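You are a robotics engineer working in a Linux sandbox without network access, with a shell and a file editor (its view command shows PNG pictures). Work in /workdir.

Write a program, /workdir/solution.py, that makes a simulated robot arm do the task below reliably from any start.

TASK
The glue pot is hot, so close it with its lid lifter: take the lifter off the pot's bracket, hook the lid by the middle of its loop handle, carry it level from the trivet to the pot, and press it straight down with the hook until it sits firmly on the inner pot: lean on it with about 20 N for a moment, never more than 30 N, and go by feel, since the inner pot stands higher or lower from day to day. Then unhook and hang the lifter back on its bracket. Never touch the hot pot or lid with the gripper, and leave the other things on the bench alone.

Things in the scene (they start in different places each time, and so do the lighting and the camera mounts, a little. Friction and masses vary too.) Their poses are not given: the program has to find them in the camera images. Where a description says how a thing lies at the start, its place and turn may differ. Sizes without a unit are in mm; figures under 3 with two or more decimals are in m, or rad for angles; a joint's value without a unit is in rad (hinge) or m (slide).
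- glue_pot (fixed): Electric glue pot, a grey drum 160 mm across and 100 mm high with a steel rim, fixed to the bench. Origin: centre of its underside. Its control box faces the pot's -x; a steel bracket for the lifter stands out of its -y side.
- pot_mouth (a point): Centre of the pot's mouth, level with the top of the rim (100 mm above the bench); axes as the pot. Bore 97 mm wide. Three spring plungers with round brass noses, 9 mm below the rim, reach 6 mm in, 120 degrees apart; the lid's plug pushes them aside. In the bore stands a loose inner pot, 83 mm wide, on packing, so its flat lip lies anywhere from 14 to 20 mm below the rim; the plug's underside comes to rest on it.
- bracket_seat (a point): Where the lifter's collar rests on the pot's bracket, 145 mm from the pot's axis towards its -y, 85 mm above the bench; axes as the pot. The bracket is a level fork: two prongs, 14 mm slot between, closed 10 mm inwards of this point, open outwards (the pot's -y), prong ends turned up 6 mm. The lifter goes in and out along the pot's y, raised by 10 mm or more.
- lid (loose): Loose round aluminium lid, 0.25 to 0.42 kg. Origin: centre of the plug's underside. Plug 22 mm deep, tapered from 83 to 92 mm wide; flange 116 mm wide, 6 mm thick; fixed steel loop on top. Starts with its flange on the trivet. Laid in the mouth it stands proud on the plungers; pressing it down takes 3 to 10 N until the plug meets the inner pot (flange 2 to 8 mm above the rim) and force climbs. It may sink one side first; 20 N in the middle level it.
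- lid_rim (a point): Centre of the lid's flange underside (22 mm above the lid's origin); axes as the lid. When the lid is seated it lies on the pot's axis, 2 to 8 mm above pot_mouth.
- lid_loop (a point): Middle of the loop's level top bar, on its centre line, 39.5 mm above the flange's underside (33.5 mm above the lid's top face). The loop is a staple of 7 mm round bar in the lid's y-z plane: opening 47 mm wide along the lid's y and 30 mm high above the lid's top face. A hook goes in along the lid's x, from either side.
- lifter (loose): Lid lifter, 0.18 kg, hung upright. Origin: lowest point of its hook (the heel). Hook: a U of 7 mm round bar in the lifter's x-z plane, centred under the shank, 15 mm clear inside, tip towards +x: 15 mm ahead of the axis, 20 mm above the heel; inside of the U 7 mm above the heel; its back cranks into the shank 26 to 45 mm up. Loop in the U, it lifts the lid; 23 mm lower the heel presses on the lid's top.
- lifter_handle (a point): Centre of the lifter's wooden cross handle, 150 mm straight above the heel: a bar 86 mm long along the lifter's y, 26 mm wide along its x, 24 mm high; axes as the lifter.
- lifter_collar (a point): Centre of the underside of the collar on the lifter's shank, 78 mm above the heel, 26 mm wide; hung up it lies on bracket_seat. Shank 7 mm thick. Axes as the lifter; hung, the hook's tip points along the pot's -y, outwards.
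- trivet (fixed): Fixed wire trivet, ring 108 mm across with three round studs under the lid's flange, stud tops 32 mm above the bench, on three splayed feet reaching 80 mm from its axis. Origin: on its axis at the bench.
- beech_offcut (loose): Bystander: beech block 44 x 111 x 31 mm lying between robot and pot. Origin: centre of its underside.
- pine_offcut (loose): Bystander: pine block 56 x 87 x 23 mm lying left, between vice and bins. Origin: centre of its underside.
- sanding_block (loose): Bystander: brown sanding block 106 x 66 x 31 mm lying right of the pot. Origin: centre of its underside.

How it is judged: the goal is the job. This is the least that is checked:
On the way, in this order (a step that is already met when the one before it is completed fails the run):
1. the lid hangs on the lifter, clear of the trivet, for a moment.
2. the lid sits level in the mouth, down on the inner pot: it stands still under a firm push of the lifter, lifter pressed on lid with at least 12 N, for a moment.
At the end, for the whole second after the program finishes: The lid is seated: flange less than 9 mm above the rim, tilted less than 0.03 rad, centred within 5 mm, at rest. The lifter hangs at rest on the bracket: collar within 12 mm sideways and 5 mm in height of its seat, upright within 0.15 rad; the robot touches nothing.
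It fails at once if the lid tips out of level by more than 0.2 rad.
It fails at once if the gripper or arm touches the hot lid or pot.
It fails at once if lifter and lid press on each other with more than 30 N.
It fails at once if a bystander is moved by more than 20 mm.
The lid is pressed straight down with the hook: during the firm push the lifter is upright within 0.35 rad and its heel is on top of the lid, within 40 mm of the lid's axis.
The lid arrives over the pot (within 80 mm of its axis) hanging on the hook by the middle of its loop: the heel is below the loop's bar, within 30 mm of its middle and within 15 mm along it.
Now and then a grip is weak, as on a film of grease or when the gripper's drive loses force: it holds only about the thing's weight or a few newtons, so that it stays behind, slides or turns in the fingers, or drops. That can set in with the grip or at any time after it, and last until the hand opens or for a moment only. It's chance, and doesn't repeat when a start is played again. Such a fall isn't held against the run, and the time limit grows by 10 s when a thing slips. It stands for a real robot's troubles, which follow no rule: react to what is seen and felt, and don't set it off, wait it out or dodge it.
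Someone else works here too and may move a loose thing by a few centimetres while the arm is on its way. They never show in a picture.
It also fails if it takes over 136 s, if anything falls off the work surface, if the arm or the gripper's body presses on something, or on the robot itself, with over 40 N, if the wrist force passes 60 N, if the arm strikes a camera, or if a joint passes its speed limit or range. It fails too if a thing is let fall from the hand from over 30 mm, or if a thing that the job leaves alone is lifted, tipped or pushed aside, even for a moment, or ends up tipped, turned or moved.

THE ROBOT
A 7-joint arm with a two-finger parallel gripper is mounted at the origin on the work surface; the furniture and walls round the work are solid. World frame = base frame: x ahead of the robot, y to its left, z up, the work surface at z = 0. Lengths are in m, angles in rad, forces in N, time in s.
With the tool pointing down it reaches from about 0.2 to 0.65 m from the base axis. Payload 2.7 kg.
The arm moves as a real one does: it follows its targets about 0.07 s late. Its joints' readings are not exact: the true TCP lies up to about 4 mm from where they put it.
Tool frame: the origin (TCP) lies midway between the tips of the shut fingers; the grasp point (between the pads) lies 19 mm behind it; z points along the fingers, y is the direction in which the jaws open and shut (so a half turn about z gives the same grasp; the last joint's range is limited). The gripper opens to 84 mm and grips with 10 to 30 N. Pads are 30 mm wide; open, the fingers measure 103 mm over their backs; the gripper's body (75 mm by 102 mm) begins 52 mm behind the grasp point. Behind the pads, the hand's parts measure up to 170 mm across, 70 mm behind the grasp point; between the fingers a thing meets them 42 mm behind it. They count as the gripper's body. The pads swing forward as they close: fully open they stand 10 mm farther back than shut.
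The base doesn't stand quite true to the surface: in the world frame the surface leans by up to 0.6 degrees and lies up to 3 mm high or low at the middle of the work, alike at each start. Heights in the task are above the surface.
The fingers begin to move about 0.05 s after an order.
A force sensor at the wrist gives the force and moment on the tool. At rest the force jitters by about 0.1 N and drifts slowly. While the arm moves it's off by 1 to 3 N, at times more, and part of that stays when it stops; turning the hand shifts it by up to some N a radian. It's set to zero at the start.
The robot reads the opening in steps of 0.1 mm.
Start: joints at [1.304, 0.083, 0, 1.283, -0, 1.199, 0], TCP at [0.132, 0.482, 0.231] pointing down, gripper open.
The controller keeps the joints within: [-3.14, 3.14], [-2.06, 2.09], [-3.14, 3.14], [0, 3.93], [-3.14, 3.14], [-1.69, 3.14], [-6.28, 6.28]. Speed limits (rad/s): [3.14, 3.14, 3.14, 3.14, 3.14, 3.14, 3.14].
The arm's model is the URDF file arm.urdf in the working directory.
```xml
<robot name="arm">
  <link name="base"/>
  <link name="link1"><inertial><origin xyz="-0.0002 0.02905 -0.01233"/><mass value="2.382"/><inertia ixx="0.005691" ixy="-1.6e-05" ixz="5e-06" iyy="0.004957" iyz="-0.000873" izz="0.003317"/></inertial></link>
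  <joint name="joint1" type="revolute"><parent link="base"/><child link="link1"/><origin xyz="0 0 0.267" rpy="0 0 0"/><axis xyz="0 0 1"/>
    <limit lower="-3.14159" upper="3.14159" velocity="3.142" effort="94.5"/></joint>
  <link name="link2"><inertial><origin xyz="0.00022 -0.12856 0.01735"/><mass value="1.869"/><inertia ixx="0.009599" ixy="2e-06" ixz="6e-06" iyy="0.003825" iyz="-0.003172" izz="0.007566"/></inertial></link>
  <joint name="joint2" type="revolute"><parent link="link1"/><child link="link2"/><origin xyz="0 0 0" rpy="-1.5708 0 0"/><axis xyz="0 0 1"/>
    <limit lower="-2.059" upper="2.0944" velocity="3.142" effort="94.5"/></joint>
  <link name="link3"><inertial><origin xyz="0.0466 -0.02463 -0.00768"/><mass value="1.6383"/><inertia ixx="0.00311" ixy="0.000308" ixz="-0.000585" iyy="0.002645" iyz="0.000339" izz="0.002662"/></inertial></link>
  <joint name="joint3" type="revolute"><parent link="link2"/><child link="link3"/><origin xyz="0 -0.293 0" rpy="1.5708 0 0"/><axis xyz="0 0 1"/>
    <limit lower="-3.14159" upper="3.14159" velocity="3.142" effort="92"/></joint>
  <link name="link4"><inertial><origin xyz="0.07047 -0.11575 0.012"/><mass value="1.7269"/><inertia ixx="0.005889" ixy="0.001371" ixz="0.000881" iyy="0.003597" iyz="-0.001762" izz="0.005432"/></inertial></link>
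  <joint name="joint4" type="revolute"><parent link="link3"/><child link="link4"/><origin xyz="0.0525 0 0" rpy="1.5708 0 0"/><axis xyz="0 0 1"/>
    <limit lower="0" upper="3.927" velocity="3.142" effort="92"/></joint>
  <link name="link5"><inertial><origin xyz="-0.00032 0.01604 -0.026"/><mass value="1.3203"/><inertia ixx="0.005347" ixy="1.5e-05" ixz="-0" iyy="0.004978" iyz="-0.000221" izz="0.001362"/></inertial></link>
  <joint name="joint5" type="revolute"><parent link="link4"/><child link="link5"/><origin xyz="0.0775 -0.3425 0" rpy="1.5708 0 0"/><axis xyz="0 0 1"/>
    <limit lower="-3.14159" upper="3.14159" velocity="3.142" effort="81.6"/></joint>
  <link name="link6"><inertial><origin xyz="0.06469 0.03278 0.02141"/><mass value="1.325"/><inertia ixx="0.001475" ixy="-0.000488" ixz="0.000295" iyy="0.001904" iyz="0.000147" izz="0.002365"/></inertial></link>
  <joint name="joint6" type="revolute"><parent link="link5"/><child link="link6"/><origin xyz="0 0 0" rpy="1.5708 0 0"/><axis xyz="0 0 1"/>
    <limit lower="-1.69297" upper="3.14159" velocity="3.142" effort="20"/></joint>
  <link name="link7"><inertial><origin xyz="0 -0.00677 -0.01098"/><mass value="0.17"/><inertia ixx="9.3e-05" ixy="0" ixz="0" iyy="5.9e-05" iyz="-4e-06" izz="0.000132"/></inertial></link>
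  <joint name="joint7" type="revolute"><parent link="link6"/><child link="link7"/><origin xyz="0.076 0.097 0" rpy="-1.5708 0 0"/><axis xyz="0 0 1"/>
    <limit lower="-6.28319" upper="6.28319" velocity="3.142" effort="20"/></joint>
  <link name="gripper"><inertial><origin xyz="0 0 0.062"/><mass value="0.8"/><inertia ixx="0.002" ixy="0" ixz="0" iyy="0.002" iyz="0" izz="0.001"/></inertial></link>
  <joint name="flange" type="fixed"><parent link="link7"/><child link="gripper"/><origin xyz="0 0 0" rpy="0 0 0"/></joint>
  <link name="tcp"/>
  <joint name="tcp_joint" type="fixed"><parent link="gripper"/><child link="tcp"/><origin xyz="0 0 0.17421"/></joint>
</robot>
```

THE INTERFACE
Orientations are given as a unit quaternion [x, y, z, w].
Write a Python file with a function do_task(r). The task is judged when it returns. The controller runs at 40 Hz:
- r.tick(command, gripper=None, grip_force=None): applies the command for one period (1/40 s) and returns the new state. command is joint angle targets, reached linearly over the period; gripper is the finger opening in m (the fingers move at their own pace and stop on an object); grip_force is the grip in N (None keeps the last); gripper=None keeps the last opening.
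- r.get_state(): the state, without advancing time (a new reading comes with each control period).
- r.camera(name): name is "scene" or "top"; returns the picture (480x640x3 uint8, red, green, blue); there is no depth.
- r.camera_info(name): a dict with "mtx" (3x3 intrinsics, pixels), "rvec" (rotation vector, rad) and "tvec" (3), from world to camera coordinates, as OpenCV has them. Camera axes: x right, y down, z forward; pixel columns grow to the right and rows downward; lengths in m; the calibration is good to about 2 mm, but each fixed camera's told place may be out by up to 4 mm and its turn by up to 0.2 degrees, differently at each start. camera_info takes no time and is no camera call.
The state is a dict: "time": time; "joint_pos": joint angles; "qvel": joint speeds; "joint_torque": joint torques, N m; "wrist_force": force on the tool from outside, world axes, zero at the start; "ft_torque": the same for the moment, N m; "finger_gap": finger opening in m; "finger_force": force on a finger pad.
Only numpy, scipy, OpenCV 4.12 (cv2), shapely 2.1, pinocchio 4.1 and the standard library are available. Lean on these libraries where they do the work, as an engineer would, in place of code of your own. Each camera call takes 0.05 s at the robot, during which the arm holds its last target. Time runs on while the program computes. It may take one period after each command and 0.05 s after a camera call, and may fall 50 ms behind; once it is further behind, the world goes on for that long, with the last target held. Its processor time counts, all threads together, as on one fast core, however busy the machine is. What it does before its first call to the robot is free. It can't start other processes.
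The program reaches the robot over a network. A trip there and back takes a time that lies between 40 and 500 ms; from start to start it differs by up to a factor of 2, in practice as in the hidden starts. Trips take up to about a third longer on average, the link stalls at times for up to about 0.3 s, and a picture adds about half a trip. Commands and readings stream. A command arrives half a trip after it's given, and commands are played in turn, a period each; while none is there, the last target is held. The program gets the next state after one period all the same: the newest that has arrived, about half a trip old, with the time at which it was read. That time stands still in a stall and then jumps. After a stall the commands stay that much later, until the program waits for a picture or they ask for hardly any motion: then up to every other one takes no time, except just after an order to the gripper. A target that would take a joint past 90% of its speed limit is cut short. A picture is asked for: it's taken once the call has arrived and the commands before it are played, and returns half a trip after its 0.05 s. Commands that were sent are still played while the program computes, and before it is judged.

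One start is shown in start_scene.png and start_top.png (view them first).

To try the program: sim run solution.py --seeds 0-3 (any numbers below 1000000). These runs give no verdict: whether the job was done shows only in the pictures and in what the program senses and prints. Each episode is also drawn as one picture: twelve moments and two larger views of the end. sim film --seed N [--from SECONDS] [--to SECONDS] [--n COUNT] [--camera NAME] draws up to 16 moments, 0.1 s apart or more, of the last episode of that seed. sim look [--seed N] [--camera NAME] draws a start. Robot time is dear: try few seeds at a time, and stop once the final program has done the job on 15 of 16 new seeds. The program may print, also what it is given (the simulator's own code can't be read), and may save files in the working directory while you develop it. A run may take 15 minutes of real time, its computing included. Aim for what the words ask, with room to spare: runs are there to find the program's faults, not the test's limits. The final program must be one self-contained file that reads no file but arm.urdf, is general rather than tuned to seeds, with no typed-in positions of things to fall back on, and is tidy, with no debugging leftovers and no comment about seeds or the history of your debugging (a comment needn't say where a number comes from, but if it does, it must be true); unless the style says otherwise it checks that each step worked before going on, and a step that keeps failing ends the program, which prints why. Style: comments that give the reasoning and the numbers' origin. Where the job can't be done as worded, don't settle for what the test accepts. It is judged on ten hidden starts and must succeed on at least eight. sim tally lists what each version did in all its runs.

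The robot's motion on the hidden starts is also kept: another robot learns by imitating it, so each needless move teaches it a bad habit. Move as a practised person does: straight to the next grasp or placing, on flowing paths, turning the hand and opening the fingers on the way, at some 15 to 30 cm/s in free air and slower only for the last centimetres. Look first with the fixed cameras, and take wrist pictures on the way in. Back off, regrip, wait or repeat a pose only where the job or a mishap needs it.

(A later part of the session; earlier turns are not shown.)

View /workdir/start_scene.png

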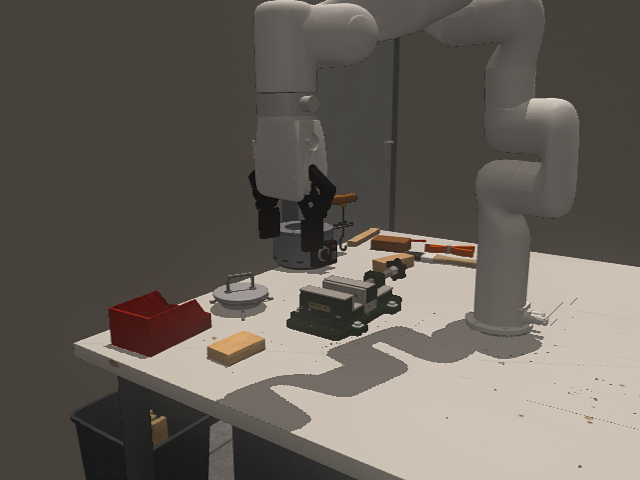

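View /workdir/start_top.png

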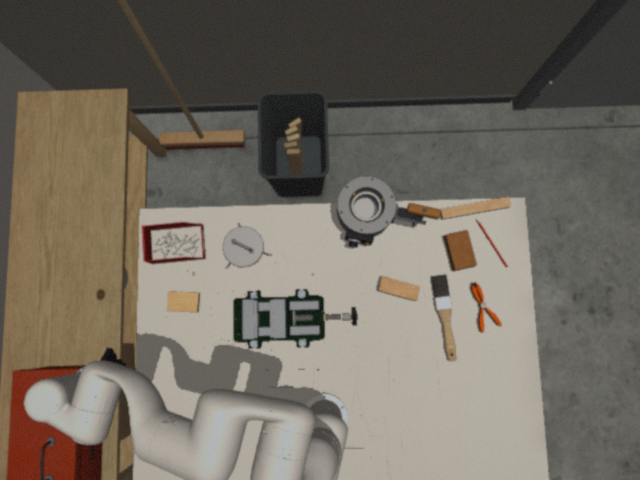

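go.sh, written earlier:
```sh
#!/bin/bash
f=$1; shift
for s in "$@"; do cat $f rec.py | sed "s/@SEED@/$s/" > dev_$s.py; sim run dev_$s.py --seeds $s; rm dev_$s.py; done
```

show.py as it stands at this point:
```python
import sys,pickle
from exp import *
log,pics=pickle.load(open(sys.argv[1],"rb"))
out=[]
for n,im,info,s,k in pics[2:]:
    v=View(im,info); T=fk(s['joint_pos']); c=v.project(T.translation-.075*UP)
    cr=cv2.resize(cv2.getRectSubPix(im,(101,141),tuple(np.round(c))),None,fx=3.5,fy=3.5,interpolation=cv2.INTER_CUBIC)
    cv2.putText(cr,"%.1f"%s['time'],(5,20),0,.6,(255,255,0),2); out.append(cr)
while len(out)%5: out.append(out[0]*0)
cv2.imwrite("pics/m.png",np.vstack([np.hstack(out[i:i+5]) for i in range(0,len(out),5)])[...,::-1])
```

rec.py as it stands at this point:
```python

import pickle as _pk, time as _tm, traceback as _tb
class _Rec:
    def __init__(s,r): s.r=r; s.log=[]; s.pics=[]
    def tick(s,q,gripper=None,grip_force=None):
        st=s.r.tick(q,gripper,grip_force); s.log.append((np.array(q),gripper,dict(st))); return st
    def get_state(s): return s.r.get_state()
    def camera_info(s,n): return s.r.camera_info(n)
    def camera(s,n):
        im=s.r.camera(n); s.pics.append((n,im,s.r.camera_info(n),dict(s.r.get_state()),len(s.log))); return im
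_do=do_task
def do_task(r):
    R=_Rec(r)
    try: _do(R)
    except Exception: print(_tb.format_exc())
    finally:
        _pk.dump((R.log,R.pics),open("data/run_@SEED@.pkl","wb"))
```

```bash
cd /workdir; cat > solution.py <<'E'
"""Close the hot glue pot with its lid lifter.

The lid's plug passes the plungers only if it is within about 2.5 mm of the pot's axis, while
the cameras, the joint readings and the lifter's place in the fingers are each out by more than
that. So one Kalman filter (Belief) estimates these errors along with the things' places, from
outlines fitted in the pictures and from the contacts that the job makes anyway.

Poses are in the bench frame (z = 0 on the surface), in m and rad. The arm is steered by the
lifter's frame (origin at the heel, x towards the hook's tip), also while the hand is empty.
"""
from collections import deque

import cv2
import numpy as np
import pinocchio as pin
from scipy.ndimage import convolve1d, gaussian_filter1d
from scipy.optimize import approx_fprime, least_squares

DT = 1 / 40
X, Y, UP = np.eye(3)

# Sizes from the task description.
RIM_Z, RIM_R, BORE_R = 0.100, 0.080, 0.0485
SEAT_R = 0.145
HUNG_Z = 0.085 - 0.078      # heel of the hung lifter: seat height less collar height
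LID_R, FLANGE, PLUG_R = 0.058, 0.006, 0.0415
LID_DEPTH = 0.022 + FLANGE  # top face (the lid's origin here) to the plug's underside
TRIVET_Z = 0.032 + FLANGE   # top face of the lid on the trivet
BAR_H, BAR_HALF = 0.0335, 0.027   # the loop's centre line: above the top face, half its span
WIRE_R = 0.0035
HANG = 0.023                # heel above the top face while the lid hangs in the U
PLAY = 0.004                # (15 mm U - 7 mm bar) / 2
HANDLE_H = 0.150
HANDLE_SIZE = np.array([0.026, 0.086, 0.024])
TCP_H = HANDLE_H - 0.019    # puts the pads' middle on the handle's middle
LIFTER_WEIGHT = 0.18 * 9.81
PRESS = 20.0

# Measured in pictures and on the robot.
SCREW_R = 0.072             # six dark screws in the rim, two of them on the pot's x axis
PRONG = 0.023               # the prongs end this far outside the seat
SERVO = np.array([1350, 1350, 1350, 1350, 1000, 405, 405.0])   # joint stiffness, N m / rad
GIVE = 0.085e-3             # grip and contact yield this much per N of push
LEVER = 0.17421 + TCP_H     # the wrist moment is taken about the flange, this far above the heel

OPEN = 0.060                # 17 mm to spare on each side of the handle
GRIP = 30.0                 # the push is passed on by friction, so grip as hard as possible
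FAST, BRISK, NEAR, CREEP = 0.28, 0.15, 0.05, 0.012   # m/s


class Failure(Exception):
    """The job can't be finished."""


class Slipped(Exception):
    """The grip doesn't hold; the lifter is still between the fingers."""


class Dropped(Exception):
    """The lifter has left the fingers."""


def heading(angle):
    return np.stack([np.cos(angle), np.sin(angle), np.zeros_like(angle)], -1)


def nearest(angle, to, period=2 * np.pi):
    return to + (angle - to + period / 2) % period - period / 2


def upright(position, yaw=0.0):
    return pin.SE3(pin.exp3(yaw * UP), np.array(position, float))


def nudge(six):
    """A shift and a rotation vector as a transform."""
    return pin.SE3(pin.exp3(six[3:]), six[:3])


def yaw_of(pose):
    return np.arctan2(pose.rotation[1, 0], pose.rotation[0, 0])


def tilt_of(pose):
    return np.arccos(min(1.0, pose.rotation[2, 2]))


def place(pose, points):
    return points @ pose.rotation.T + pose.translation


# ---------------------------------------------------------------- estimation

class Belief:
    """Extended Kalman filter over named groups of unknowns."""

    def __init__(self):
        self.x, self.cov, self.index = np.zeros(0), np.zeros((0, 0)), {}

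    def __getitem__(self, name):
        return self.x[self.index[name]]

    def reset(self, name, spread, value=0.0):
        """Start a group afresh, independent of the others."""
        if name not in self.index:
            self.index[name] = len(self.x) + np.arange(len(spread))
            self.x, self.cov = np.pad(self.x, (0, len(spread))), np.pad(self.cov, (0, len(spread)))
        i = self.index[name]
        self.x[i] = value
        self.cov[i, :] = self.cov[:, i] = 0
        self.loosen(name, spread)

    def loosen(self, name, spread):
        i = self.index[name]
        self.cov[i, i] += np.square(spread)

    def observe(self, error, noise):
        """Learn that error() is zero within noise. Refused if that is over 5 sigma off."""
        def error_at(x):
            self.x = x
            return np.ravel(error())

        x = self.x
        jac = np.atleast_2d(approx_fprime(x, error_at, 1e-6))
        miss = error_at(x)
        weight = np.linalg.inv(jac @ self.cov @ jac.T + noise ** 2 * np.eye(len(miss)))
        print("      obs", np.round(miss * (1 if noise > .1 else 1e3), 1), "%.1f sig" % np.sqrt(miss @ weight @ miss))  #DBG
        if miss @ weight @ miss > 5 ** 2:
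            return False
        gain = self.cov @ jac.T @ weight
        self.x, self.cov = x - gain @ miss, self.cov - gain @ jac @ self.cov
        return True


# ---------------------------------------------------------------- pictures

class View:
    """A picture; mount() gives the camera's pose as it is believed at the time of asking."""

    def __init__(self, image, lens, mount):
        self.image, self.lens, self.mount = image.astype(np.float32), lens, mount

    def project(self, points):
        rays = place(self.mount().inverse(), points) @ self.lens.T
        return rays[..., :2] / rays[..., 2:]

    def colours(self, pixels):
        grid = pixels.astype(np.float32).reshape(-1, pixels.shape[-2], 2)
        found = cv2.remap(self.image, grid, None, cv2.INTER_CUBIC, borderMode=cv2.BORDER_REPLICATE)
        return found.reshape(*pixels.shape[:-1], 3)

    def at(self, points):
        return self.colours(self.project(points))


CELL = 0.0025   # about one pixel of the top camera


def plan_grid(z):
    """Points at height z over all that the arm reaches in front of it."""
    x, y = np.mgrid[0.15:0.72:CELL, -0.55:0.55:CELL]
    return np.dstack([x, y, np.full_like(x, z)])


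def ring_score(plan, radius):
    """For each cell, how well edges run round it at this radius (up to 1), whatever their contrast."""
    grey = np.log(plan.mean(2).clip(0) + 10)
    gx, gy = cv2.Sobel(grey, -1, 1, 0), cv2.Sobel(grey, -1, 0, 1)
    power = gx * gx + gy * gy + 0.1 ** 2   # the constant keeps pixel noise from counting
    n = int(radius / CELL) + 3
    y, x = np.mgrid[-n:n + 1, -n:n + 1]
    ring = np.exp(-0.5 * ((np.hypot(x, y) - radius / CELL) / 0.8) ** 2)
    ring, twice = ring / ring.sum(), 2 * np.arctan2(y, x)
    return (cv2.filter2D((gx * gx - gy * gy) / power, -1, ring * np.cos(twice))
            + cv2.filter2D(2 * gx * gy / power, -1, ring * np.sin(twice)))


def centre_face(view, centre, radii):
    """Centre of a flat round face, from where its even colour ends along the given radii.

    Walking off the face, rather than seeking the strongest edge, ignores the shadows beside it.
    """
    spokes = heading(np.radians(np.arange(0, 360, 4.0)))
    for _ in range(2):
        seen = view.at(centre + spokes[:, None] * radii[:, None])
        seen = gaussian_filter1d(seen, 1, axis=0, mode="wrap")
        face = np.median(seen[:, :12], axis=(0, 1))
        change = np.linalg.norm(seen - face, axis=2) / np.linalg.norm(face)
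        end = np.argmax(change > 0.03 + 0.1 * change.max(1, keepdims=True), axis=1)
        out, edge = spokes[end > 0, :2], radii[end[end > 0]]
        fit = least_squares(lambda p: out @ p[:2] + p[2] - edge, [0, 0, radii.mean()],
                            loss="cauchy", f_scale=0.0008, x_scale=0.001)
        centre = centre + np.r_[fit.x[:2], 0]
    return centre


def find_pot(top):
    """Centre of the mouth, and the pot's yaw up to a multiple of 60 degrees."""
    grid = plan_grid(RIM_Z)
    plan = top.at(grid)
    score = (ring_score(plan, RIM_R) + ring_score(plan, BORE_R)) / 2
    if score.max() < 0.5:
        raise Failure("the pot is not to be seen")
    centre = centre_face(top, grid.reshape(-1, 3)[score.argmax()], BORE_R + np.linspace(0.012, -0.005, 69))
    yaws = np.radians(np.arange(0, 60, 0.2))
    shade = top.at(centre + SCREW_R * heading(yaws[:, None] + np.arange(6) * np.pi / 3)).mean((1, 2))
    return centre, yaws[gaussian_filter1d(shade, 5, mode="wrap").argmin()]


def find_lid(top, z, pot):
    """Centre of the lid's top face, lying at height z beside the pot, and its rough yaw."""
    grid = plan_grid(z)
    score = ring_score(top.at(grid), LID_R)
    score[np.linalg.norm((grid - pot)[..., :2], axis=2) < RIM_R + PLUG_R] = 0
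    if score.max() < 0.4:
        raise Failure("the lid is not to be seen")
    centre = centre_face(top, grid.reshape(-1, 3)[score.argmax()], LID_R + np.linspace(-0.012, 0.005, 69))
    yaws = np.radians(np.arange(180.0))
    along = np.linspace(-BAR_HALF, BAR_HALF, 21)[:, None]
    shade = top.at(centre + BAR_H * UP + along * heading(yaws + np.pi / 2)[:, None]).mean((1, 2))
    return centre, yaws[gaussian_filter1d(shade, 3, mode="wrap").argmin()]


def orange(colours):
    """About 0.25 for the handle's wood, under 0.1 for metal, bench and pale wood."""
    return (colours[..., 0] - colours[..., 1]) / (colours.sum(-1) + 30)


def find_handle(top, z, allowed):
    """Centre of the level handle at height z, and the yaw of its short side up to a half turn.

    It is an orange bar that is not orange on either side; allowed(points) limits the search.
    """
    grid = plan_grid(z)
    wood = orange(top.at(grid))
    patch = CELL * np.dstack(np.mgrid[-22:23, -22:23])
    score, yaws = [], np.radians(np.arange(0, 180, 10.0))
    for yaw in yaws:
        across, along = patch @ heading(yaw)[:2], patch @ heading(yaw + np.pi / 2)[:2]
        bar = (abs(across) < 0.012) & (abs(along) < 0.042)
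        sides = (abs(abs(across) - 0.021) < 0.005) & (abs(along) < 0.042)
        score.append(cv2.filter2D(wood, -1, bar / bar.sum() - sides / sides.sum()))
    score = np.array(score) * allowed(grid)
    k, i, j = np.unravel_index(score.argmax(), score.shape)
    print("      handle score %.2f" % score.max())  #DBG
    if score.max() < 0.08:
        return None
    return grid[i, j], yaws[k]


# An outline is a function of the eye's place in the thing's frame. It gives the thing's edges as
# rows of (point, direction), about a pixel apart.

def line(a, b):
    n = max(1, round(np.linalg.norm(b - a) / 0.0025))
    return np.hstack([a + (np.arange(n)[:, None] + 0.5) / n * (b - a), np.tile(b - a, (n, 1))])


def rod(eye, a, b, radius=WIRE_R, end_radius=None):
    a, b = np.array(a, float), np.array(b, float)
    side = np.cross(b - a, eye - a)
    side /= np.linalg.norm(side)
    return np.vstack([line(a + radius * s, b + (end_radius or radius) * s) for s in (side, -side)])


def circle(eye, z, radius, near_half=False):
    out = heading(np.arange(0, 2 * np.pi, 0.003 / radius))
    if near_half:
        out = out[out @ eye > 0]
    return np.hstack([z * UP + radius * out, np.cross(UP, out)])


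def box(eye, centre, size):
    """The silhouette: the edges between a face that is seen and one that isn't."""
    half = np.diag(np.copysign(size, eye - centre) / 2)
    middles = [(k, centre + s * (half[k - 1] - half[k - 2])) for k in range(3) for s in (1, -1)]
    return np.vstack([line(middle - half[k], middle + half[k]) for k, middle in middles])


def pot_outline(eye):
    return np.vstack([circle(eye, 0, BORE_R), circle(eye, 0, RIM_R - 0.001),   # the edge is rounded
                      rod(eye, -0.09 * UP, -0.015 * UP, RIM_R - 0.001)])


def lid_outline(eye):
    loop = [rod(eye, (0, y, 0.005), (0, y, 0.028)) for y in (-BAR_HALF, BAR_HALF)]
    loop.append(rod(eye, (0, -0.021, BAR_H), (0, 0.021, BAR_H)))
    return np.vstack([circle(eye, 0, LID_R - 0.001), circle(eye, -FLANGE, LID_R, True), *loop])


def hanging_lid_outline(eye):
    return np.vstack([lid_outline(eye), circle(eye, -LID_DEPTH, PLUG_R, True),
                      rod(eye, -LID_DEPTH * UP, -0.016 * UP, PLUG_R, 0.044)])


def handle_outline(eye):
    return box(eye, HANDLE_H * UP, HANDLE_SIZE - 0.002)   # less its rounded edges


def upper_lifter_outline(eye):
    """The part above the bracket; the pot often hides the rest."""
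    return np.vstack([handle_outline(eye), rod(eye, 0.088 * UP, 0.128 * UP)])


def lifter_outline(eye):
    bend = [(0.011 * np.cos(a), 0, 0.0145 - 0.011 * np.sin(a)) for a in np.linspace(0, np.pi, 7)]
    wire = [(0.011, 0, 0.018), *bend, (-0.011, 0, 0.028), (0, 0, 0.045), (0, 0, 0.074)]
    return np.vstack([upper_lifter_outline(eye), circle(eye, 0.078, 0.013, True),
                      *[rod(eye, a, b) for a, b in zip(wire, wire[1:])]])


def open_fingers_outline(eye):
    """The upright edges of the two fingers, 30 mm wide and (103 - 84) / 2 mm thick."""
    size = np.array([0.0095, 0.030, 0.030])
    edges = np.vstack([box(eye, s * (OPEN + size[0]) / 2 * X + (HANDLE_H + 0.003) * UP, size) for s in (1, -1)])
    return edges[edges[:, 5] != 0]


def fit_outline(view, outline, pose, turn=(0, 0, 0), reach=4):
    """Move an outline onto the picture's edges. Returns its pose and the share of it that is seen.

    The best shift within `reach` pixels comes first. Then each point is drawn to its likeliest
    edge, in a narrowing window so that hidden parts and shadows drop out. `turn` is how far the
    thing may plausibly be turned about its own axes.
    """
    spread = np.r_[0.005, 0.005, 0.005, turn]
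    x = np.zeros(6)
    for reach, windows in ((reach, (1.5, 1.2, 1.0, 0.8, 0.7)), (0, (0.7, 0.6, 0.5, 0.5))):
        points, along = np.hsplit(outline((pose * nudge(x * spread)).actInv(view.mount().translation)), 2)

        def pixels(x, offset=0.0):
            return view.project(place(pose * nudge(x * spread), points + offset))

        start, uv = x, pixels(x)
        normal = (pixels(x, 1e-3 * along) - uv)[:, ::-1] * [1, -1]
        normal /= np.linalg.norm(normal, axis=1, keepdims=True)
        jac = np.column_stack([np.sum((pixels(x + 0.01 * e) - uv) * normal, 1) / 0.01 for e in np.eye(6)])
        steps = np.arange(-1.5 * reach - 3, 1.5 * reach + 3.1, 0.25)
        profile = view.colours(uv[:, None] + steps[:, None] * normal[:, None])
        slope = 4 * np.linalg.norm(gaussian_filter1d(profile, 1.6, axis=1, order=1), axis=2)
        peak = (slope >= np.roll(slope, 1, 1)) & (slope > np.roll(slope, -1, 1))
        edge = peak * slope ** 2 / (slope ** 2 + 8 ** 2)   # 8 grey levels a pixel count half

        shifts = np.mgrid[-reach:reach + 0.1:0.5, -reach:reach + 0.1:0.5].reshape(2, -1).T @ normal.T
        met = (slope / (slope + 15))[np.arange(len(uv)), np.rint(4 * (shifts - steps[0])).astype(int)]
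        expected = shifts[met.sum(1).argmax()]
        for window in windows:
            match = edge * np.exp(-0.5 * ((steps - expected[:, None]) / window) ** 2)
            weighted = jac.T * match.max(1) / 0.5 ** 2     # an edge is good to half a pixel
            x = np.linalg.solve(weighted @ jac + np.eye(6), weighted @ (steps[match.argmax(1)] + jac @ start))
            expected = jac @ (x - start)
    view.dbg = getattr(view, "dbg", []) + [(pixels(x), match.max(1))]  #DBG
    print("    fit", outline.__name__, "q %.2f" % match.max(1).mean(), np.round(x * spread * 1e3, 1))  #DBG
    return pose * nudge(x * spread), match.max(1).mean()


# ---------------------------------------------------------------- the arm

class Arm:
    """Smooth moves of the lifter's frame, and what is felt during them."""

    # The hand comes from above and its jaws shut along the lifter's x.
    GRASP = pin.SE3(np.column_stack([-Y, -X, -UP]), TCP_H * UP)

    def __init__(self, robot, belief):
        self.model = pin.buildModelFromUrdf("arm.urdf")
        self.data, self.tcp = self.model.createData(), self.model.getFrameId("tcp")
        self.robot, self.belief = robot, belief
        self.state = robot.get_state()
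        self.recent = deque([self.state], maxlen=4)
        self.q = np.array(self.state["joint_pos"])   # what the joints are meant to read
        self.load = 0.0                              # upward force expected on the tool
        self.opening, self.holding = OPEN, False
        self.lag = 0.5                               # from a command to its reading
        self.tare()

    def base(self):
        height, lean_x, lean_y = self.belief["base"]
        return nudge(np.array([0, 0, height, lean_x, lean_y, 0]))

    def grip(self):
        """The held lifter in the TCP's frame: it shifts and turns about the handle."""
        return self.GRASP * upright(HANDLE_H * UP) * nudge(self.belief["grip"]) * upright(-HANDLE_H * UP)

    def pose(self, q=None):
        """The lifter's frame at the joint readings q, by default the newest."""
        q = self.state["joint_pos"] if q is None else q
        pin.framesForwardKinematics(self.model, self.data, q + self.belief["joints"])
        return self.base() * self.data.oMf[self.tcp] * self.grip()

    def target(self):
        return self.pose(self.q)

    def wrench(self):
        return np.mean([np.r_[s["wrist_force"], s["ft_torque"]] for s in self.recent], axis=0)

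    def tare(self):
        self.zero = self.wrench()

    def felt(self):
        """Force on the hook since the last tare.

        The level part comes from the moment, which stays clean while the arm moves.
        """
        mx, my, _ = self.state["ft_torque"] - self.zero[3:]
        return np.array([-my / LEVER, mx / LEVER, self.wrench()[2] - self.zero[2]])

    def step(self, pose):
        """One period towards pose, with the servos' sag under the expected load added back."""
        goal = self.base().inverse() * pose * self.grip().inverse()
        q = self.q + self.belief["joints"]
        for _ in range(2):
            jac = pin.computeFrameJacobian(self.model, self.data, q, self.tcp, pin.LOCAL_WORLD_ALIGNED)
            now = pin.updateFramePlacement(self.model, self.data, self.tcp)
            error = np.r_[goal.translation - now.translation, pin.log3(goal.rotation @ now.rotation.T)]
            elbow_up = -0.05 * q[2] * np.eye(7)[2]
            q = q + elbow_up + jac.T @ np.linalg.solve(jac @ jac.T + 1e-4 * np.eye(6), error - jac @ elbow_up)
        self.q = q - self.belief["joints"]
        self.state = self.robot.tick(self.q - jac[2] * self.load / SERVO, self.opening, GRIP)
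        self.recent.append(self.state)
        if self.holding and self.state["finger_gap"] < 0.018:
            self.holding = False
            raise Dropped

    def move(self, *legs, load=None, blend=0.5, until=None):
        """Flow through legs of (pose, speed), changing over to `load` on the last one.

        The straight legs are averaged over `blend` seconds, which rounds the corners and eases
        the start and the stop. Returns True, at once, if until() comes true.
        """
        start = self.target()
        knots, times = [np.r_[start.translation, 0, 0, 0, self.load]], [0.0]
        for pose, speed in legs:
            knots.append(np.r_[pose.translation, pin.log3(pose.rotation @ start.rotation.T), self.load])
            change = knots[-1] - knots[-2]
            # The hand turns at 1 rad/s at most.
            times.append(times[-1] + max(np.linalg.norm(change[:3]) / speed, np.linalg.norm(change[3:6]), DT))
        if load is not None:
            knots[-1][6] = load
        clock = np.arange(DT - blend / 2, times[-1] + blend / 2 + DT, DT)
        path = np.column_stack([np.interp(clock, times, column) for column in np.transpose(knots)])
        window = np.hanning(2 * round(blend / DT / 2) + 1)
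        for row in convolve1d(path, window / window.sum(), axis=0, mode="nearest"):
            self.load = row[6]
            self.step(pin.SE3(pin.exp3(row[3:6]) @ start.rotation, row[:3]))
            if until and until():
                return True
        return False

    def hold(self, seconds):
        pose = self.target()
        for _ in range(round(seconds / DT)):
            self.step(pose)

    def settle(self, until=None):
        """Hold until the readings have caught up with the commands, or until() comes true."""
        pose, due = self.target(), self.state["time"] + self.lag
        while self.state["time"] < due + (0.5 if max(abs(self.state["qvel"])) > 0.01 else 0.0):
            self.step(pose)
            if until and until():
                return True
        return False


# ---------------------------------------------------------------- the job

class Job:
    def __init__(self, robot):
        self.robot, self.belief = robot, Belief()
        # Spreads are about half of the limits that the task gives for these errors.
        for camera in ("top", "scene"):
            self.belief.reset(camera, [0.0025] * 3 + [0.002] * 3)
        self.belief.reset("base", [0.003, 0.005, 0.005])
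        self.belief.reset("joints", [0.003] * 7)
        self.belief.reset("grip", [0.0] * 6)
        self.arm = Arm(robot, self.belief)
        self.lid_z = TRIVET_Z

    # Where things are believed to be.

    def pot(self):
        x, y, yaw = self.belief["pot"]
        return upright((x, y, RIM_Z), yaw)

    def resting_lid(self):
        x, y, yaw = self.belief["lid"]
        return upright((x, y, self.lid_z), yaw)

    def hung_lifter(self):
        x, y, yaw = self.belief["lifter"]
        return upright((x, y, HUNG_Z), yaw)

    def hanging_lid(self):
        """Hooked off the loop's middle, it leans until its centre of mass, some 40 mm lower, is under the hook."""
        off_middle, roll, yaw = self.belief["hang"]
        hook = self.arm.pose()
        bar = upright(hook.act(3 * WIRE_R * UP), yaw_of(hook) + yaw)
        return bar * nudge(np.array([0, 0, 0, off_middle / 0.040, roll, 0])) * upright((0, -off_middle, -BAR_H))

    def by_bracket(self, aside, out, z):
        """The lifter, turned as it hangs, at an offset from the seat with its heel at height z."""
        return upright(self.pot().act(np.array([aside, -SEAT_R - out, z - RIM_Z])), self.belief["lifter"][2])

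    # Looking.

    def look(self, camera):
        info = self.robot.camera_info(camera)
        told = nudge(np.r_[np.ravel(info["tvec"]), np.ravel(info["rvec"])]).inverse()
        image = self.robot.camera(camera)
        self.arm.state = self.robot.get_state()
        self.arm.recent.extend([self.arm.state] * self.arm.recent.maxlen)
        print("  look", camera, round(self.arm.state["time"], 2), np.round(self.arm.pose().translation * 1e3, 1), np.round(self.arm.felt(), 2))  #DBG
        VIEWS.append(View(image, np.asarray(info["mtx"]), lambda: self.arm.base() * told * nudge(self.belief[camera]))); VIEWS[-1].c = VIEWS[-1].project(self.arm.pose().translation + .04 * UP); VIEWS[-1].t = self.arm.state["time"]; return VIEWS[-1]  #DBG
        return View(image, np.asarray(info["mtx"]), lambda: self.arm.base() * told * nudge(self.belief[camera]))

    def seen_at(self, view, believed, found, heights=(0.0,), noise=0.3):
        """Tell the filter in which pixels points on a thing's axis were found."""
        points = np.outer(heights, UP)
        pixels = view.project(place(found, points))
        return self.belief.observe(lambda: view.project(place(believed(), points)) - pixels, noise)

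    def sight(self, view, outline, believed, heights=(0.0,), turn=(0, 0, 0), reach=4):
        """Find a thing near its believed pose and learn from it. Returns its pose, or None."""
        found, share = fit_outline(view, outline, believed(), turn, reach)
        if share < 0.4 or not self.seen_at(view, believed, found, heights):
            return None
        if turn[2]:
            self.belief.observe(lambda: nearest(yaw_of(believed()) - yaw_of(found), 0), 0.03)
        return found

    def survey(self):
        top = self.look("top")
        asked = self.arm.state["time"]
        scene = self.look("scene")
        # A picture takes a trip and a half, a little more than a command takes to show.
        self.arm.lag = np.clip(self.arm.state["time"] - asked, 0.2, 0.8)

        mouth, screws = find_pot(top)
        found = find_handle(top, HUNG_Z + HANDLE_H,
                            lambda p: abs(np.linalg.norm((p - mouth)[..., :2], axis=-1) - SEAT_R) < PRONG)
        if found is None:
            raise Failure("the lifter is not on its bracket")
        out = found[0] - mouth
        yaw = nearest(screws, np.arctan2(out[1], out[0]) + np.pi / 2, np.pi / 3)
        self.belief.reset("pot", [0.02, 0.02, 0.006], [*mouth[:2], yaw])
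        self.seen_at(top, self.pot, upright(mouth), noise=0.15)
        self.locate_lifter(top, *found)
        self.locate_lid(top, scene)

    def locate_lifter(self, top, handle, yaw):
        # The hook is square to the handle and hardly shows from above. Its tip points to the
        # pot's -y if the handle lies across the slot, as the task has it, and to the pot's -x
        # if the handle lies along the slot, as the cameras show it.
        yaw = nearest(yaw, self.belief["pot"][2] - 0.75 * np.pi, np.pi)
        self.belief.reset("lifter", [0.02, 0.02, 0.2], [*handle[:2], yaw])
        if not self.sight(top, handle_outline, self.hung_lifter, [HANDLE_H], turn=(0, 0, 0.1)):
            raise Failure("the lifter's handle can't be made out")
        print("  lifter in pot frame", np.round(self.pot().actInv(self.hung_lifter().translation) * 1e3, 1), np.degrees([self.belief["pot"][2], nearest(self.belief["lifter"][2] - self.belief["pot"][2], np.pi)]).round(1))  #DBG

    def locate_lid(self, top, scene):
        centre, yaw = find_lid(top, self.lid_z, self.pot().translation)
        self.belief.reset("lid", [0.02, 0.02, 0.1], [*centre[:2], yaw])
        self.seen_at(top, self.resting_lid, upright(centre))
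        if not self.sight(scene, lid_outline, self.resting_lid, turn=(0, 0, 0.15), reach=10):
            raise Failure("the two cameras disagree about the lid")

    def sight_held_lifter(self, scene):
        """Measure the lifter in the hand. Returns False if it has moved in the fingers."""
        if self.sight(scene, lifter_outline, self.arm.pose, (0.02, 0.13), turn=(0.03, 0.01, 0)):
            return True
        raise Failure("lifter moved")

    # The steps.

    def take_lifter(self):
        arm, belief = self.arm, self.belief
        hung = self.hung_lifter()
        arm.move((hung * upright(0.075 * UP), FAST), (hung * upright(0.02 * UP), BRISK), (hung, NEAR), blend=0.6)

        # Fingers and handle in one picture: centre the jaws, so that they don't wedge the shank in the slot.
        scene = self.look("scene")
        self.sight(scene, pot_outline, self.pot)
        self.sight(scene, upper_lifter_outline, self.hung_lifter, [0.13])
        fingers, share = fit_outline(scene, open_fingers_outline, arm.pose(), reach=5)
        column = scene.project(fingers.act(HANDLE_H * UP))[0]
        if share > 0.4:
            belief.observe(lambda: scene.project(arm.pose().act(HANDLE_H * UP))[0] - column, 0.4)
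        arm.tare()
        arm.move((self.hung_lifter(), NEAR), blend=0.2)
        arm.opening = 0.0
        arm.hold(0.4)
        scene = self.look("scene")
        # The jaws square the handle up, but leave it where it was along their pads.
        belief.reset("grip", [0.0003, 0.01, 0.01, 0.012, 0.004, 0.004])
        belief.observe(lambda: arm.pose().actInv(self.hung_lifter().act(HANDLE_H * UP))[1:] - [0, HANDLE_H], 0.0007)
        self.sight(scene, upper_lifter_outline, arm.pose, [0.13], reach=3)
        arm.holding = True
        print("  held in pot frame", np.round(self.pot().actInv(arm.pose().translation) * 1e3, 1), np.round(belief["grip"] * 1e3, 1))  #DBG

    def way_out(self):
        """Poses from the slot to above the rim's height, for a lifter clear of the seat.

        The collar passes 9 mm over the prongs' ends, and the crank well under them. The climb
        leans towards the robot, since the bracket may be near the end of its reach.
        """
        return [self.by_bracket(0, PRONG - 0.005, HUNG_Z + 0.018), self.by_bracket(0, PRONG + 0.016, HUNG_Z + 0.026),
                self.by_bracket(-0.04, PRONG + 0.018, RIM_Z + 0.02)]

    def before_loop(self, back, height):
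        """The lifter facing the resting lid's loop, from the side that needs the lesser turn."""
        lid = self.resting_lid()
        yaw = nearest(yaw_of(lid), yaw_of(self.arm.target()), np.pi)
        return upright(lid.translation, yaw) * upright((-back, 0, height))

    def bring_lifter(self):
        arm = self.arm
        slot, outside, above = self.way_out()
        hover = self.before_loop(0.030, 0.050)
        back = above.translation - hover.translation
        crest = upright(np.r_[(hover.translation + 0.04 * back / np.linalg.norm(back))[:2], RIM_Z + 0.025], yaw_of(hover))
        arm.load = -LIFTER_WEIGHT
        arm.move((arm.target() * upright(0.015 * UP), NEAR), (slot, NEAR), (outside, NEAR), (above, BRISK),
                 (crest, FAST), (hover, BRISK))

    def hook_lid(self):
        arm, belief = self.arm, self.belief
        scene = self.look("scene")
        self.sight_held_lifter(scene)
        self.sight(scene, lid_outline, self.resting_lid, turn=(0, 0, 0.05))
        arm.tare()

        # With the heel 5 mm over the lid, the tip passes 5 mm under the bar. Slide in until the
        # hook's back meets the bar: that gives the one distance the scene camera may not see.
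        forward = self.before_loop(0, 0).rotation[:, 0]

        def touched():
            return arm.felt() @ forward < -0.25

        legs = [(self.before_loop(0.030, 0.018), 0.1), (self.before_loop(0.028, 0.005), NEAR), (self.before_loop(0.002, 0.005), NEAR)]
        for beyond in (0.002, 0.005, 0.008):
            if arm.move(*legs, (self.before_loop(-PLAY - beyond, 0.005), CREEP), blend=0.4, until=touched) or arm.settle(touched):
                break
            legs = []
        else:
            raise Failure("no loop")
        print("  touch", arm.state["time"], arm.felt().round(2))  #DBG
        if not belief.observe(lambda: (arm.pose().act(0.028 * UP) - self.resting_lid().translation) @ forward - PLAY, 0.0008):
            raise Failure("bad touch")

        # The commands under way push the lid on a little. Lift it 8 mm from where that leaves it.
        pushed = (arm.target().translation - self.resting_lid().translation) @ forward - PLAY
        arm.move((self.before_loop(-pushed, HANG - 0.005), 0.03), (self.before_loop(-pushed, HANG + 0.008), 0.025),
                 load=-LIFTER_WEIGHT - 3.3, blend=0.4)
        scene = self.look("scene")
        self.lid_weight = -arm.felt()[2]
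        self.sight_held_lifter(scene)
        if self.lid_weight < 1.8:
            raise Failure("no weight")
        belief.reset("hang", [0.01, 0.02, 0.1])
        belief.observe(lambda: arm.pose().actInv(self.resting_lid().translation)[1] + belief["hang"][0], 0.0007)
        self.sight_hanging_lid(scene, lid_outline)

    def sight_hanging_lid(self, scene, outline):
        found = self.sight(scene, outline, self.hanging_lid, turn=(0.08, 0.08, 0.1))
        if found:
            self.belief.observe(lambda: (self.hanging_lid().rotation - found.rotation)[:2, 2], 0.02)
        print("  hang", np.round(self.belief["hang"] * 1e3, 1))  #DBG

    def over_mouth(self, height):
        """The lifter's pose that brings the hanging plug's underside to this height over the rim."""
        hook = self.arm.pose()
        plug = self.hanging_lid().act(-LID_DEPTH * UP)
        return upright(hook.translation + self.pot().act(height * UP) - plug, yaw_of(self.arm.target()))

    def lay_lid(self):
        arm, belief = self.arm, self.belief
        # The lid swings at about 2 Hz; a blend of one second has nothing at that frequency.
        over = self.over_mouth(0.016)
        here = arm.target()
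        arm.move((here * upright(0.03 * UP), 0.1), (upright(np.r_[here.translation[:2], over.translation[2] + 0.004], yaw_of(here)), BRISK),
                 (over, BRISK), load=-LIFTER_WEIGHT - self.lid_weight, blend=1.0)
        scene = self.look("scene")
        self.sight_held_lifter(scene)
        belief.loosen("hang", [0.0005, 0.02, 0.05])
        self.sight_hanging_lid(scene, hanging_lid_outline)
        arm.tare()

        def landed():
            return arm.felt()[2] > 0.4 * self.lid_weight

        rim = self.over_mouth(0)
        arm.move((rim * upright(0.002 * UP), NEAR), (rim * upright(-0.022 * UP), CREEP), blend=0.4, until=landed)
        print("  landed", arm.state["time"], rim.actInv(arm.pose().translation) * 1e3, arm.felt().round(2))  #DBG

    def press_lid(self):
        arm = self.arm
        spot = upright(self.pot().act(FLANGE * UP), yaw_of(arm.target())) * upright(-0.005 * X)

        def push():
            return arm.felt()[2] - self.lid_weight

        arm.move((spot * upright(0.022 * UP), 0.03), (spot * upright(0.010 * UP), 0.03), load=-LIFTER_WEIGHT, blend=0.3)
        height, force, firm = spot.actInv(arm.target().translation)[2], 0.0, 0
        while firm < 8:
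            reached = spot.actInv(arm.pose().translation)[2]
            height += np.clip(reached - height, -CREEP * DT, CREEP * DT)
            force = min(force + 10 * DT, PRESS)
            arm.load = force - LIFTER_WEIGHT
            arm.step(spot * upright(height * UP))
            firm = firm + 1 if push() > PRESS - 1.5 else 0
            if reached < -0.008:
                raise Slipped
        scene = self.look("scene")
        gap = spot.actInv(arm.pose().translation)[2] + GIVE * push()
        print("  pressed %.1f gap %.1f" % (push(), gap * 1e3))  #DBG
        self.lid_z = RIM_Z + FLANGE + gap
        self.belief.reset("lid", [0.002, 0.002, 0.1], [*self.belief["pot"][:2], yaw_of(spot)])
        fit_outline(scene, lid_outline, self.resting_lid(), (.05, .05, .1), 2)
        arm.move((spot * upright(gap * UP), 0.004), load=-LIFTER_WEIGHT, blend=0.3)

    def hang_lifter(self):
        arm = self.arm
        slot, outside, above = self.way_out()
        clear = self.before_loop(0.030, 0.055)
        arm.move((self.before_loop(0.005, 0.005), 0.03), (self.before_loop(0.030, 0.005), NEAR), (clear, BRISK),
                 (above * upright(0.02 * UP), FAST), (outside * upright(0.015 * UP), BRISK), (outside, NEAR), (slot, 0.03),
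                 (self.by_bracket(0, 0, HUNG_Z + 0.014), NEAR), (self.by_bracket(0, 0, HUNG_Z), 0.03), load=0.0)
        arm.settle()
        print("  hung", arm.felt().round(2), self.lid_weight)  #DBG
        arm.holding, arm.opening = False, OPEN
        arm.hold(0.25)
        arm.move((arm.target() * upright(0.07 * UP), BRISK))
        scene = self.look("scene")
        fit_outline(scene, upper_lifter_outline, self.by_bracket(0, 0, HUNG_Z), (.05, .05, .1), 4)
        fit_outline(scene, lid_outline, self.resting_lid(), (.05, .05, .1), 2)
        print({k: np.round(self.belief[k] * 1e3, 1).tolist() for k in ("base", "joints", "grip")})  #DBG

    def run(self):
        self.survey()
        self.take_lifter()
        self.bring_lifter()
        self.hook_lid()
        self.lay_lid()
        self.press_lid()
        self.hang_lifter()


VIEWS = []  #DBG
def do_task(r):
    cv2.setNumThreads(1)
    try:
        Job(r).run()
    except Failure as why:
        print(f"Stopped: {why}.")
E
mv solution.py work.py
sed -i 's|_pk.dump((R.log,R.pics),open("data/run_@SEED@.pkl","wb"))|_pk.dump((R.log,R.pics,[(v.t,v.c,getattr(v,"dbg",[])) for v in VIEWS]),open("data/run_@SEED@.pkl","wb"))|' rec.py
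cat > show.py <<'E'
import sys,pickle,cv2,numpy as np
rows=[]
for s in sys.argv[1:]:
    log,pics,V=pickle.load(open(f"data/run_{s}.pkl","rb")); out=[]
    for (n,im,*_),(t,c,dbg) in list(zip(pics,V))[2:]:
        if n=="top": continue
        w,h,k=38,64,3.4; o=np.round(c).astype(int)-[w,h]
        cr=cv2.resize(cv2.convertScaleAbs(cv2.getRectSubPix(im,(2*w+1,2*h+1),tuple(np.round(c))),alpha=1.4),None,fx=k,fy=k,interpolation=cv2.INTER_CUBIC)
        for P,W in dbg[-4:]:
            for p,w_ in zip((P-o+.5)*k,W):
                x,y=p.astype(int)
                if 0<=x<cr.shape[1] and 0<=y<cr.shape[0]: cr[y,x]=(0,255,0) if w_>.3 else (255,0,0)
        cv2.putText(cr,"%s %.1f"%(s,t),(5,20),0,.6,(255,255,0),2); rows.append(cr)
    while len(rows)%7: rows.append(rows[0]*0)
cv2.imwrite("pics/m.png",np.vstack([np.hstack(rows[i:i+7]) for i in range(0,len(rows),7)])[...,::-1])
E
./go.sh work.py 1 0; python3 show.py 1 0
```

View /workdir/pics/m.png

```text
seed 1: ran (32.9 s, 0.28 s of it while the program computed)
  peaks (forces smoothed over 0.04 s; joint_speed as a share of its limit): {'wrist_N': 21.34, 'joint_speed': 0.31}
  printed:
      look top 0.28 [131.8 482.3 100.3] [-0.03 -0.01 -0.03]
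      look scene 0.66 [131.8 482.3 100.3] [-0.04 -0.01 -0.05]
          handle score 0.16
          obs [0. 0.] 0.0 sig
        fit handle_outline q 0.65 [  0.1   0.5  -5.9   0.    0.  -18.2]
          obs [ 0.1 -0.5] 0.1 sig
          obs [18.2] 0.1 sig
      lifter in pot frame [  -1.2 -144.3  -93. ] [ 18.2 180.8]
          obs [0. 0.] 0.0 sig
        fit lid_outline q 0.64 [ -5.    8.3  -3.5   0.    0.  -54.8]
          obs [-0.  -2.7] 1.1 sig
          obs [54.8] 0.5 sig
      look scene 5.55 [ 575.8 -187.3    7. ] [-0.04  0.02  0.24]
        fit pot_outline q 0.70 [ 3.5 -5.2  0.4  0.   0.   0. ]
          obs [0.7 0.7] 1.7 sig
        fit upper_lifter_outline q 0.70 [-3.9  5.3 -0.6  0.   0.   0. ]
          obs [0.8 0.2] 1.6 sig
        fit open_fingers_outline q 0.78 [ 1.3 -0.6  0.   0.   0.   0. ]
          obs [-0.4] 0.3 sig
      look scene 6.6 [ 576.9 -187.1    7.1] [ 0.08  0.05 -0.03]
          obs [-0.  -0.1] 0.0 sig
        fit upper_lifter_outline q 0.62 [ 2.6 -2.7 -1.   0.   0.   0. ]
          obs [-0.6 -0.6] 1.6 sig
      held in pot frame [  -1.9 -144.6  -93.5] [ 0.1  2.3 -1.  -0.  -0.2  0. ]
      look scene 10.86 [562.9 140.9  87.9] [ 0.05  0.05 -1.8 ]
        fit lifter_outline q 0.68 [-2.7  7.9  0.4  1.4  1.9  0. ]
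          obs [-1.   1.1 -1.1  0.8] 2.6 sig
        fit lid_outline q 0.63 [   6.9  -10.9   -3.     0.     0.  -158. ]
          obs [-0.2  0.4] 1.1 sig
          obs [158.] 3.8 sig
      touch 13.0083 [ 0.39 -0.04  0.16]
          obs [0.4] 0.3 sig
      look scene 14.8 [532.2 135.1  68.8] [-0.    0.06 -4.39]
        fit lifter_outline q 0.64 [ -7.    8.1  -1.1 -14.7   4.6   0. ]
          obs [ 0.1  0.7 -0.5  0.4] 2.7 sig
          obs [0.1] 0.0 sig
        fit lid_outline q 0.63 [ -1.1   1.1  -0.7   2.4   5.3 -65.3]
          obs [ 0.1 -0.1] 0.3 sig
          obs [65.4] 0.6 sig
          obs [ 3.4 -3.8] 0.2 sig
      hang [ -0.    3.3 -59.8]
      look scene 18.26 [535.  -53.7 167.1] [-0.02  0.08 -4.2 ]
        fit lifter_outline q 0.58 [-3.5  6.1  0.5 18.7  5.6  0. ]
          obs [-0.1  0.6  0.1  0.3] 2.0 sig
        fit hanging_lid_outline q 0.66 [-3.9  3.5 -2.1  9.9 -4.2 13.3]
          obs [ 0.4 -0.4] 1.6 sig
          obs [-12.8] 0.2 sig
          obs [-14.5  -9.3] 0.6 sig
      hang [  0.3   7.  -50.2]
      landed 20.2833 [ -0.49804304   0.015626   -12.37704276] [0.13 0.05 1.93]
      look scene 23.89 [538.6 -52.4 108.1] [-3.77 -0.4  26.64]
      pressed 22.2 gap 4.0
        fit lid_outline q 0.76 [  1.1  -0.7  -0.9 -11.6  12.2 -44.6]
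      hung [-0.37 -0.04  7.11] 4.3917971387799195
      look scene 31.43 [ 580.2 -190.5   77.1] [-0.02 -0.14  6.12]
        fit upper_lifter_outline q 0.72 [ -2.5   5.3  -0.8 -22.3  -7.2  42.2]
        fit lid_outline q 0.74 [ -2.3   1.9  -1.8  11.1 -10.1 -20.6]
    {'base': [1.8, 5.9, -0.5], 'joints': [0.8, 1.8, 0.5, -1.9, -0.4, 1.2, 0.1], 'grip': [0.0, 5.9, 2.7, 3.2, 2.6, -0.1]}
seed 1 drawn, picture: /workdir/pics/film_23_1.png
1 run
seed 0: ran (34.38 s, 0.26 s of it while the program computed)
  peaks (forces smoothed over 0.04 s; joint_speed as a share of its limit): {'wrist_N': 19.54, 'joint_speed': 0.32}
  printed:
      look top 0.28 [131.8 482.3 100.3] [-0.03 -0.01 -0.02]
      look scene 0.68 [131.8 482.3 100.3] [-0.   -0.01  0.08]
          handle score 0.14
          obs [0. 0.] 0.0 sig
        fit handle_outline q 0.70 [-1.8  0.  -7.6  0.   0.  35.2]
          obs [0.4 0.1] 0.1 sig
          obs [-35.2] 0.2 sig
      lifter in pot frame [-1.000e-01 -1.451e+02 -9.300e+01] [-19.6 181.6]
          obs [0. 0.] 0.0 sig
        fit lid_outline q 0.71 [  8.3   7.3  -5.6   0.    0.  136.7]
          obs [-3.7 -3.4] 2.1 sig
          obs [-136.7] 1.3 sig
      look scene 5.63 [ 494.5 -261.6    7. ] [ 0.01 -0.01 -0.07]
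        fit pot_outline q 0.76 [-3.8  1.8  2.4  0.   0.   0. ]
          obs [-0.2  0.6] 0.8 sig
        fit upper_lifter_outline q 0.60 [-3.3  1.7 -0.4  0.   0.   0. ]
          obs [0.3 0.1] 0.6 sig
        fit open_fingers_outline q 0.55 [0.6 0.6 0.  0.  0.  0. ]
          obs [-0.3] 0.2 sig
      look scene 6.7 [ 494.8 -261.4    7.2] [0.02 0.03 0.33]
          obs [ 0.  -0.2] 0.0 sig
        fit upper_lifter_outline q 0.59 [-4.2  4.6 -1.   0.   0.   0. ]
          obs [-0.3  0. ] 0.4 sig
      held in pot frame [  -0.7 -145.4  -92.9] [ 0.   0.8 -0.2  0.4 -0.  -0. ]
      look scene 11.43 [558.2 199.7  87.9] [-0.   -0.01 -2.16]
        fit lifter_outline q 0.67 [-8.3  1.9 -0.   0.1 -1.1  0. ]
          obs [-0.4  1.  -0.4  0.7] 1.9 sig
        fit lid_outline q 0.68 [ 6.5 -0.5  1.6  0.   0.  19.6]
          obs [-0.1 -0.2] 0.5 sig
          obs [-19.6] 0.5 sig
      touch 13.475 [ 0.32 -0.34  0.69]
          obs [-1.] 0.4 sig
      look scene 15.26 [532.9 219.3  68.9] [ 0.02  0.   -3.12]
        fit lifter_outline q 0.66 [-4.8  0.6 -0.5 -3.4 -5.2  0. ]
          obs [-0.   0.4 -0.2  0.2] 1.2 sig
          obs [-0.1] 0.0 sig
        fit lid_outline q 0.60 [  3.2  -0.   -1.2   2.2  -0.7 117.4]
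          obs [-0.2 -1. ] 2.7 sig
          obs [-116.4] 1.1 sig
          obs [11.4 -6.7] 0.5 sig
      hang [  0.2  -7.9 106.6]
      look scene 19.82 [ 544.  -125.4  166.8] [ 0.06  0.04 -2.83]
        fit lifter_outline q 0.66 [ -4.4   0.   -0.3  -5.5 -14.1   0. ]
          obs [0.4 0.1 0.4 0. ] 1.3 sig
        fit hanging_lid_outline q 0.59 [  -3.1    1.    -2.2   10.7   15.1 -163.6]
          obs [ 0.  -0.6] 1.9 sig
          obs [163.1] 2.5 sig
          obs [ 10.  -21.2] 0.8 sig
      hang [  0.4  -0.8 -21.6]
      landed 21.7417 [ -0.13392055  -0.07838857 -11.33573106] [-0.24  0.14  1.54]
      look scene 25.39 [ 546.4 -127.   112.1] [-1.91  0.66 24.25]
      pressed 21.1 gap 7.9
        fit lid_outline q 0.66 [  1.4  -0.3  -2.1  11.6  20.8 -78.9]
      hung [-0.71  0.37  7.26] 3.11602422493802
      look scene 32.92 [ 494.5 -261.    77.1] [-0.1   0.04  5.19]
        fit upper_lifter_outline q 0.81 [ -1.    0.5  -0.4 -13.3  -4.8  90.7]
        fit lid_outline q 0.73 [ -0.1   0.2  -2.9   3.6  18.3 -49.3]
    {'base': [0.7, 7.0, -2.4], 'joints': [0.6, 0.7, 0.6, -2.6, 1.0, 1.9, -0.1], 'grip': [-0.0, 0.9, 3.7, -1.1, -0.1, 0.1]}
seed 0 drawn, picture: /workdir/pics/film_24_0.png
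1 run
```

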